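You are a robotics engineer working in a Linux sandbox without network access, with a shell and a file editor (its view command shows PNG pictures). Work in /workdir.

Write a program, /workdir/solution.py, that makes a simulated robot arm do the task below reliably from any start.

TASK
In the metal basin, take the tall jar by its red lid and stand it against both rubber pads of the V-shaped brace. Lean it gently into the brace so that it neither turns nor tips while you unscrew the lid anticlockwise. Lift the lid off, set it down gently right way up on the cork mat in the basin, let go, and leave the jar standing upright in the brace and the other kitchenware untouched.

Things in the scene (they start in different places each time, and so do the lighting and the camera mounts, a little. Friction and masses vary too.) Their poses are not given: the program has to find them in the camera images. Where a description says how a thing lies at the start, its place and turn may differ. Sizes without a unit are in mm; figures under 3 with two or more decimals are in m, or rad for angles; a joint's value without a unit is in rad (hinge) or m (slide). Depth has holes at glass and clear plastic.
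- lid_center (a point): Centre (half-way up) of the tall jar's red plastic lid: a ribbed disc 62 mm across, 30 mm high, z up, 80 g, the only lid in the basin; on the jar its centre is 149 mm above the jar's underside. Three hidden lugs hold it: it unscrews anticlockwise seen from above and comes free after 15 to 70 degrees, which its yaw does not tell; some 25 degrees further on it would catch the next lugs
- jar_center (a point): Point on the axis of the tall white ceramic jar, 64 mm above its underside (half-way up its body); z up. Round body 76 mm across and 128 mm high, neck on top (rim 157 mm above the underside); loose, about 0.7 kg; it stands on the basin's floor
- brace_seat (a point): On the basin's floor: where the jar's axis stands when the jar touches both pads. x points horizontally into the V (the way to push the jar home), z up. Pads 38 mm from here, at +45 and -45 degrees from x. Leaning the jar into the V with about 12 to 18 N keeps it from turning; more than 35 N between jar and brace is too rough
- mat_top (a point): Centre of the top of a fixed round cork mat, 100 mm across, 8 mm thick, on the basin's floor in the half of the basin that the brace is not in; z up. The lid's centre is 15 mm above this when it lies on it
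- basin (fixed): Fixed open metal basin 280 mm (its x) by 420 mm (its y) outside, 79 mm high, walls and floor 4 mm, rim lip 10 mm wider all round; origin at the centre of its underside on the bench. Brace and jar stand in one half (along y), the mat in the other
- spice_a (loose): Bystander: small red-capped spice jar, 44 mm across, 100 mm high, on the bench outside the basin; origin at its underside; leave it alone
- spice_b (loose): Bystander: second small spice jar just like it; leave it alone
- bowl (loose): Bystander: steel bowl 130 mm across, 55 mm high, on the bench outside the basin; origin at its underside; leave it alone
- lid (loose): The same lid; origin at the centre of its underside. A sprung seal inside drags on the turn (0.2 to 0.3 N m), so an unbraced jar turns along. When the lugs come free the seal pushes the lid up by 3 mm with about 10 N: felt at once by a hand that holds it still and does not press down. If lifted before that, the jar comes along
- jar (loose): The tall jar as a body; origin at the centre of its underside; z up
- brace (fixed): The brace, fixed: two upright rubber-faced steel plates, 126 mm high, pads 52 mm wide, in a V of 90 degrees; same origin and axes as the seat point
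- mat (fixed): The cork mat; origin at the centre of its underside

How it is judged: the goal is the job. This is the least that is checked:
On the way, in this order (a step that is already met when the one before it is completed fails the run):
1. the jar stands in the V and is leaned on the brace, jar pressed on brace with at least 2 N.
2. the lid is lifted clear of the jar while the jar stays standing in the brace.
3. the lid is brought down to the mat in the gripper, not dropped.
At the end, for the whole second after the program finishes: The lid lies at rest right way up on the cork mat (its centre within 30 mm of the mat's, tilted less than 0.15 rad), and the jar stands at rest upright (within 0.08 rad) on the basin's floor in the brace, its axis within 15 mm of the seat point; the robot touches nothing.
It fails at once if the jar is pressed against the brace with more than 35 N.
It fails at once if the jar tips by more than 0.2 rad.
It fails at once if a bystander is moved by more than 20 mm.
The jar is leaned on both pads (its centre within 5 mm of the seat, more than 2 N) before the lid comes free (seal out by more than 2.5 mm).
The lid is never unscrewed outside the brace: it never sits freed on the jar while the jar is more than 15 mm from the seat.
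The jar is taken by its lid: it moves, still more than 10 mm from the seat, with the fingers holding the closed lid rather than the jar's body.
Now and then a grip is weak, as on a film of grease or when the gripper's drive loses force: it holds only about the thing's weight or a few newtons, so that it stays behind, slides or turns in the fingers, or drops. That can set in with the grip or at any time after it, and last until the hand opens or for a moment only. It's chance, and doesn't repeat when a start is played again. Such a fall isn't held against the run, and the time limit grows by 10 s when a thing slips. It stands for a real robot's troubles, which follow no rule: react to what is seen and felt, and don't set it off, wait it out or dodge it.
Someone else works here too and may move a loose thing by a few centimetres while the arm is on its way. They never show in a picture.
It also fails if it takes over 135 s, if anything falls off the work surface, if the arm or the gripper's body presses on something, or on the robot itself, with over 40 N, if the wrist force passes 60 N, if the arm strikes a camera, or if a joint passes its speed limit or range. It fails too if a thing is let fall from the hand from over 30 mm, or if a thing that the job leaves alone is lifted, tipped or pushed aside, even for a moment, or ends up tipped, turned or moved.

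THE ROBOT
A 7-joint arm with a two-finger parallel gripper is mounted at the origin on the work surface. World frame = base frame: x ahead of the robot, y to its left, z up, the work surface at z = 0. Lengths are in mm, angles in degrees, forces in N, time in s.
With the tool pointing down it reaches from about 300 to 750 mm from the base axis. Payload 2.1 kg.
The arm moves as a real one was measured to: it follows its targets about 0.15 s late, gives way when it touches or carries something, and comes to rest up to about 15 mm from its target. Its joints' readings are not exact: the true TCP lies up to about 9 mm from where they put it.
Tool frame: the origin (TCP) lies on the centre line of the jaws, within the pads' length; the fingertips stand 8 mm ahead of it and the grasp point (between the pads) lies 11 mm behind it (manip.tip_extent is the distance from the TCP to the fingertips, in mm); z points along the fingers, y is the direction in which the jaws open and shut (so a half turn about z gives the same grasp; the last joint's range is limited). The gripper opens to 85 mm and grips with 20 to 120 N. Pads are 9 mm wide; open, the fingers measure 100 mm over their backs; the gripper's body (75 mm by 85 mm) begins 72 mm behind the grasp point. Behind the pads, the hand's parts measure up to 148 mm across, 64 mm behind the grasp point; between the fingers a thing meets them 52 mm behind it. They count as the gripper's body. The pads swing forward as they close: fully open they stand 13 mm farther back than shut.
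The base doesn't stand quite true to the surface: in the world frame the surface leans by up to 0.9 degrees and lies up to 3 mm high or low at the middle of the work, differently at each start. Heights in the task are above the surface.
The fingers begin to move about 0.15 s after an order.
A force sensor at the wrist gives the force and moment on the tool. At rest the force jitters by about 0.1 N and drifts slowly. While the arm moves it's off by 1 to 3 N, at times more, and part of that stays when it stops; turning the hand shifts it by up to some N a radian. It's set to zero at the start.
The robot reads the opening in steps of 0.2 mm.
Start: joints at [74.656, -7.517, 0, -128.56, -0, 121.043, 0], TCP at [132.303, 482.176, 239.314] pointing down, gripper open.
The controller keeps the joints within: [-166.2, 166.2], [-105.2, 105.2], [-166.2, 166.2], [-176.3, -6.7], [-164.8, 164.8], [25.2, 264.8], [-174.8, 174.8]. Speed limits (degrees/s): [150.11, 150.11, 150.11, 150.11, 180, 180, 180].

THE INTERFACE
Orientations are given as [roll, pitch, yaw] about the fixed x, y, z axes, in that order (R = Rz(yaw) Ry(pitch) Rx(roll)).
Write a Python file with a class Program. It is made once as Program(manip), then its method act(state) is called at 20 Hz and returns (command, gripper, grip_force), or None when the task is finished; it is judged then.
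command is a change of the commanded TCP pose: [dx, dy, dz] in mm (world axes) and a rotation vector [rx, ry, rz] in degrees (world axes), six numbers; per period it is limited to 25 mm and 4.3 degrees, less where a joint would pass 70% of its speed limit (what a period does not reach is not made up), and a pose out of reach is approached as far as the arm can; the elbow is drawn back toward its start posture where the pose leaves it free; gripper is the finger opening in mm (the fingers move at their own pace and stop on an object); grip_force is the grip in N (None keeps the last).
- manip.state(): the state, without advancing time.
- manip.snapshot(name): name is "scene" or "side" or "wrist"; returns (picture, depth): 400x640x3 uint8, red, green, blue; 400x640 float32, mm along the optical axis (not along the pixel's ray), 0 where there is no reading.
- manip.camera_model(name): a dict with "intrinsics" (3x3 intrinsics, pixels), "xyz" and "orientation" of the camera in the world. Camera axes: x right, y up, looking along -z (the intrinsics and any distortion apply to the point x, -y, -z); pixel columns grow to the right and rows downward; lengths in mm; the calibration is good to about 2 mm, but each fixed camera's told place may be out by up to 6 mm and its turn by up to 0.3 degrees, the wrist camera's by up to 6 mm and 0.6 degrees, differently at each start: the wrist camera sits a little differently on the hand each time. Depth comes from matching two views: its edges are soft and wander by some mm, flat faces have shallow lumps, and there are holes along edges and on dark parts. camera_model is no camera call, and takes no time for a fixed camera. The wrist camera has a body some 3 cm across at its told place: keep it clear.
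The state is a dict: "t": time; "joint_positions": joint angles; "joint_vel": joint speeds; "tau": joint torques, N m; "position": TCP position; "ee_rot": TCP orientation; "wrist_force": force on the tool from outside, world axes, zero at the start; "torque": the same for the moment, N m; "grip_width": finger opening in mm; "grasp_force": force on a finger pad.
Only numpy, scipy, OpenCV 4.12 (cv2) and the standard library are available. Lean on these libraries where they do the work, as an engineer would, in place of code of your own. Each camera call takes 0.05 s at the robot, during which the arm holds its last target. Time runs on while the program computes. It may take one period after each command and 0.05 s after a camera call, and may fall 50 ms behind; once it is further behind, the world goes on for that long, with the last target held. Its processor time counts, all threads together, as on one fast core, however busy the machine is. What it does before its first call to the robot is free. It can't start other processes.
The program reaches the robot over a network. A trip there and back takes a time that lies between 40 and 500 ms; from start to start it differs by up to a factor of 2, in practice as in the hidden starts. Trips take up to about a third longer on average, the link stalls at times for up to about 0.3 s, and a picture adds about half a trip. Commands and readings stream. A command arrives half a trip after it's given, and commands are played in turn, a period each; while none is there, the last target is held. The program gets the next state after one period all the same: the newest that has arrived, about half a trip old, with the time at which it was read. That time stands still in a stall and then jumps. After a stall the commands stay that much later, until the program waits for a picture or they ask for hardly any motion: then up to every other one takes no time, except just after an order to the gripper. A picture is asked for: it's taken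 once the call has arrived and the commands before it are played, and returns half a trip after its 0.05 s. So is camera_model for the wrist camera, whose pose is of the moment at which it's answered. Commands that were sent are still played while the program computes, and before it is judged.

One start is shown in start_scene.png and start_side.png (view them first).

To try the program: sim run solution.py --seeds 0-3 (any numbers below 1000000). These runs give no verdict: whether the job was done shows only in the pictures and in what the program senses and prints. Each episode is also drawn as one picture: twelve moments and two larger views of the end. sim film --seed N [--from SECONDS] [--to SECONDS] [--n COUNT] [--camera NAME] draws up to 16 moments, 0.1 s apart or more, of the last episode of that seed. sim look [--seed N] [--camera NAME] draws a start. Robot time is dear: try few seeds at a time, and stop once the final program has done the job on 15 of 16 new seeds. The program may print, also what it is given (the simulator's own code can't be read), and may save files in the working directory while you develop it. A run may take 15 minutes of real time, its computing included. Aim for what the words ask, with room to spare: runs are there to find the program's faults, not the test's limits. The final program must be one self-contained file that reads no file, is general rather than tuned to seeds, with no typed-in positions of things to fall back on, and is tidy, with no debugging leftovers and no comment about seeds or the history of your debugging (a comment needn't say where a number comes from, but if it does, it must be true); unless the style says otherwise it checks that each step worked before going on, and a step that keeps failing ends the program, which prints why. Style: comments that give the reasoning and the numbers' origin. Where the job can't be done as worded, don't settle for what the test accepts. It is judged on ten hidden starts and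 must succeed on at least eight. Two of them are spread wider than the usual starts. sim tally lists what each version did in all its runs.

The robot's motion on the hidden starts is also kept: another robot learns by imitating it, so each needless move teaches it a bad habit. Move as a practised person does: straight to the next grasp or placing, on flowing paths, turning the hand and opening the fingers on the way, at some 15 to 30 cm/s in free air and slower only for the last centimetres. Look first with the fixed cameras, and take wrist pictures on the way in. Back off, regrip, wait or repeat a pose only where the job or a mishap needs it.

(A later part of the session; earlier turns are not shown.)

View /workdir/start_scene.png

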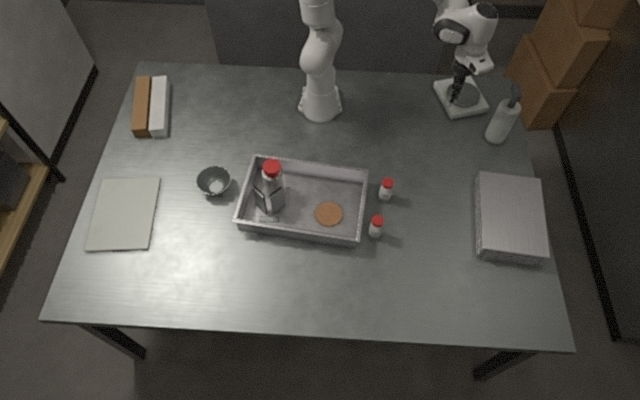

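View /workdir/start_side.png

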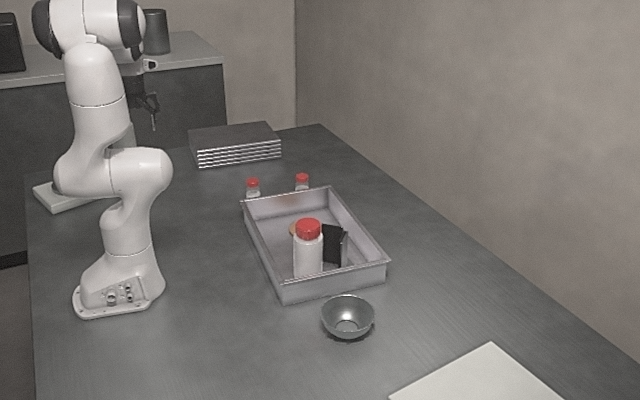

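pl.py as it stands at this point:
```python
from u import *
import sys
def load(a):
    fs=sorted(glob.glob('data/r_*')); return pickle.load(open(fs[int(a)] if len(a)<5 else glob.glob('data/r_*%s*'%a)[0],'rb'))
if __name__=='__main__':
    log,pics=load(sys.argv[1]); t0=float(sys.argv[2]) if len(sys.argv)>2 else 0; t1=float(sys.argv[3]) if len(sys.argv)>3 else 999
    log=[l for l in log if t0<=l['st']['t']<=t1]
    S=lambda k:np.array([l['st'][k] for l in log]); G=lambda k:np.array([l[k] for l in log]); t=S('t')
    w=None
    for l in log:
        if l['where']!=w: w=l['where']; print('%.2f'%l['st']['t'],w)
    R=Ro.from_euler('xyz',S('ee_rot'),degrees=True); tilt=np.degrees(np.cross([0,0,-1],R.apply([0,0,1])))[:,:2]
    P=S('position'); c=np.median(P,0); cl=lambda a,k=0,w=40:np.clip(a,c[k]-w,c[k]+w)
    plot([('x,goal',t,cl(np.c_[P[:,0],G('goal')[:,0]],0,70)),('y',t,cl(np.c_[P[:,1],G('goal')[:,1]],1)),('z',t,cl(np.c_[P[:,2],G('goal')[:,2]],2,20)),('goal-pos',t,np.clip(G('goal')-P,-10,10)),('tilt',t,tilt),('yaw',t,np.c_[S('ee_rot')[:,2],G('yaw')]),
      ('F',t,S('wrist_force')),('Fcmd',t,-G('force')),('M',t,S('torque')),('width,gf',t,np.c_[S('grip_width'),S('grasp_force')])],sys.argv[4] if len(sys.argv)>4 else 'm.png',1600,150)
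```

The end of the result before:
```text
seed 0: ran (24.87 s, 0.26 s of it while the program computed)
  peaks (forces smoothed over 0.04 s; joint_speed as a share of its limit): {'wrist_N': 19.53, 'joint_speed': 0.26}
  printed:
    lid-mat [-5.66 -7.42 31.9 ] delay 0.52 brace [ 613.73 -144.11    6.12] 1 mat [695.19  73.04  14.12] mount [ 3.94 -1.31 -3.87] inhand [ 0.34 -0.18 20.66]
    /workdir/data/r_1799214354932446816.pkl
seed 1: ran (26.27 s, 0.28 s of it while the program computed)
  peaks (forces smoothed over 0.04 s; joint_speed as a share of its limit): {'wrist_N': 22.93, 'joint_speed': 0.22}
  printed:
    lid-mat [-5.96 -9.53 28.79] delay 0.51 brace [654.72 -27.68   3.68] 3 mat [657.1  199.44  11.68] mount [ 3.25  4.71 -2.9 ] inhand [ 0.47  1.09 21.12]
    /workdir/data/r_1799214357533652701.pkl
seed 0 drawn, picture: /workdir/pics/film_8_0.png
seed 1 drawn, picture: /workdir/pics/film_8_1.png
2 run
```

```bash
cd /workdir; python3 pl.py 54932446816 3 99 m.png; python3 pl.py 57533652701 3 99 m1.png
```

View /workdir/m.png

View /workdir/m1.png

```text
3.00 job/move
4.45 job/take_lid/sight_lid/look/wait
4.75 job/take_lid/move
6.63 job/take_lid/wait
6.73 job/take_lid/look/wait
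7.22 job/stand_jar_in_brace/ramp
8.53 job/stand_jar_in_brace/move
10.18 job/lean/ramp
11.38 job/lean/wait
11.68 job/unscrew
15.23 job/unscrew/ramp
15.93 job/lay_lid_on_mat/move
20.13 job/lay_lid_on_mat/ramp
20.52 job/lay_lid_on_mat/move
21.63 job/check_lid_on_mat/look/wait
21.78 
3.00 job/move
4.15 job/take_lid/sight_lid/look/wait
4.44 job/take_lid/move
6.42 job/take_lid/wait
6.53 job/take_lid/look/wait
7.02 job/stand_jar_in_brace/ramp
8.32 job/stand_jar_in_brace/move
10.28 job/lean/ramp
11.47 job/lean/wait
11.78 job/lean
11.97 job/unscrew
16.43 job/unscrew/ramp
17.12 job/lay_lid_on_mat/move
21.53 job/lay_lid_on_mat/ramp
21.92 job/lay_lid_on_mat/move
23.02 job/check_lid_on_mat/look/wait
23.17
```

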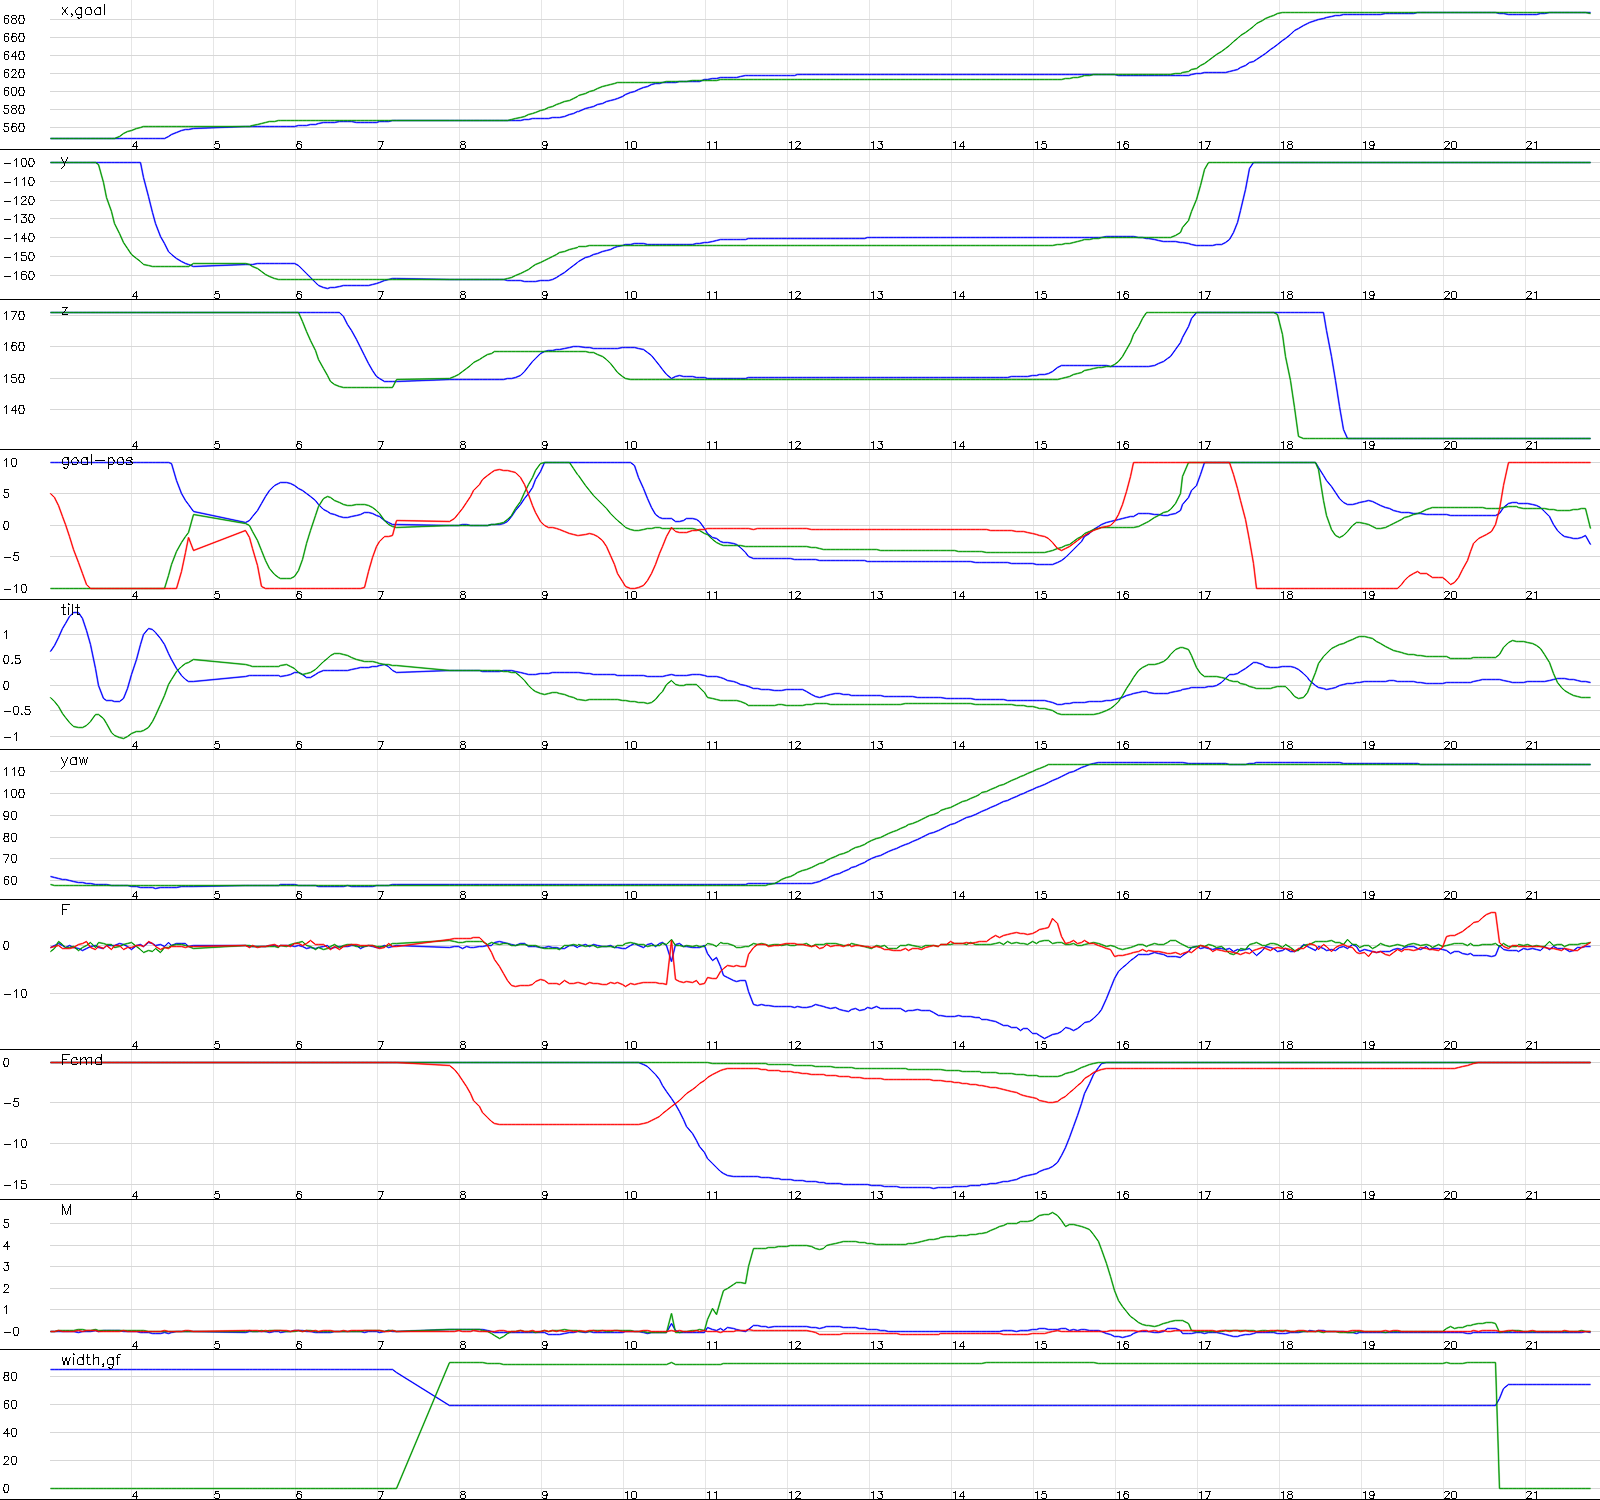

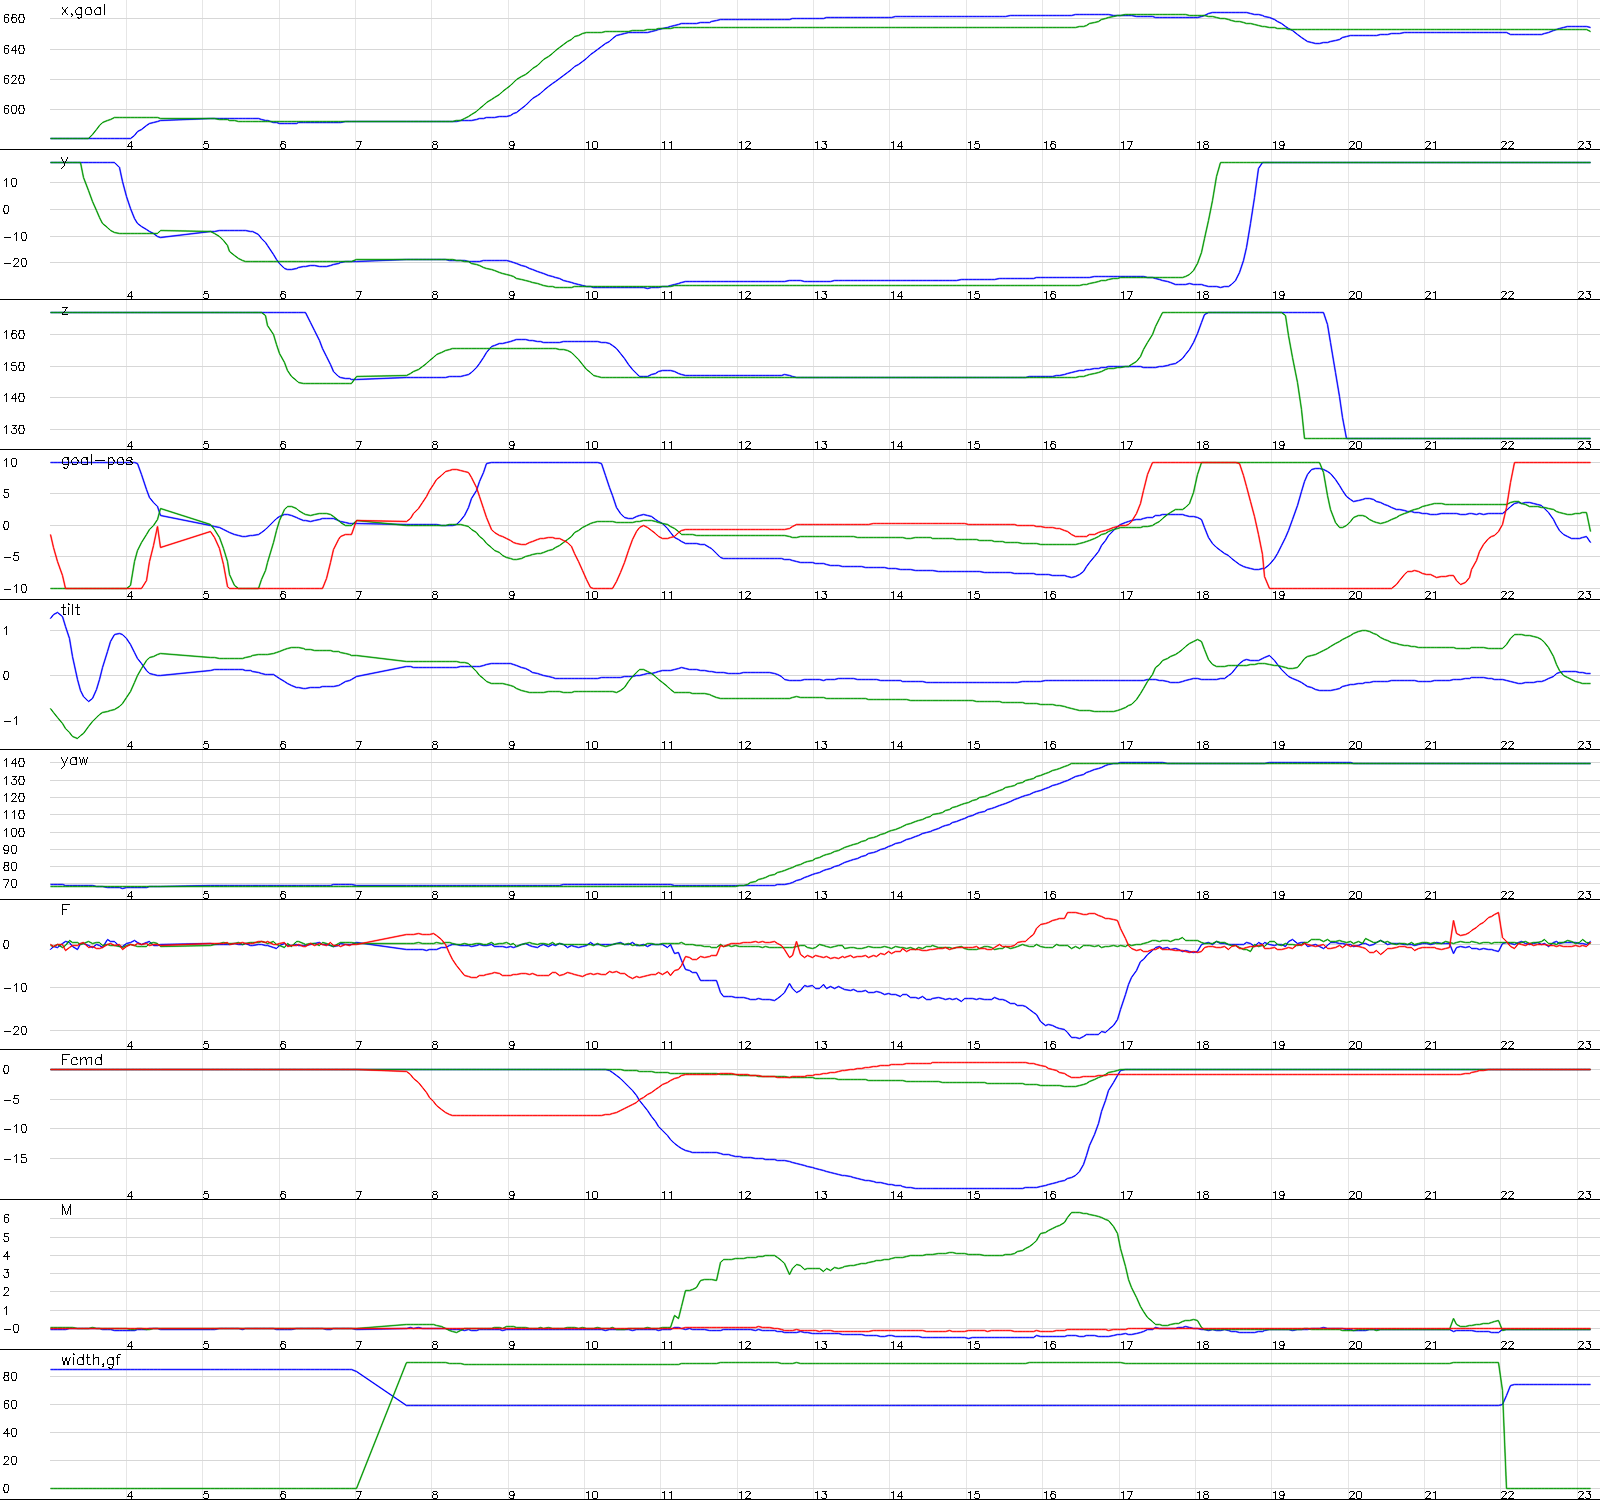

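```bash
cd /workdir; sim film --seed 1 --from 11 --to 18 --n 6 --camera wrist; sim film --seed 1 --from 11 --to 18 --n 6 --camera side
```

```text
picture: /workdir/pics/part_0_1.png
picture: /workdir/pics/part_1_1.png
```

View /workdir/pics/part_0_1.png

View /workdir/pics/part_1_1.png

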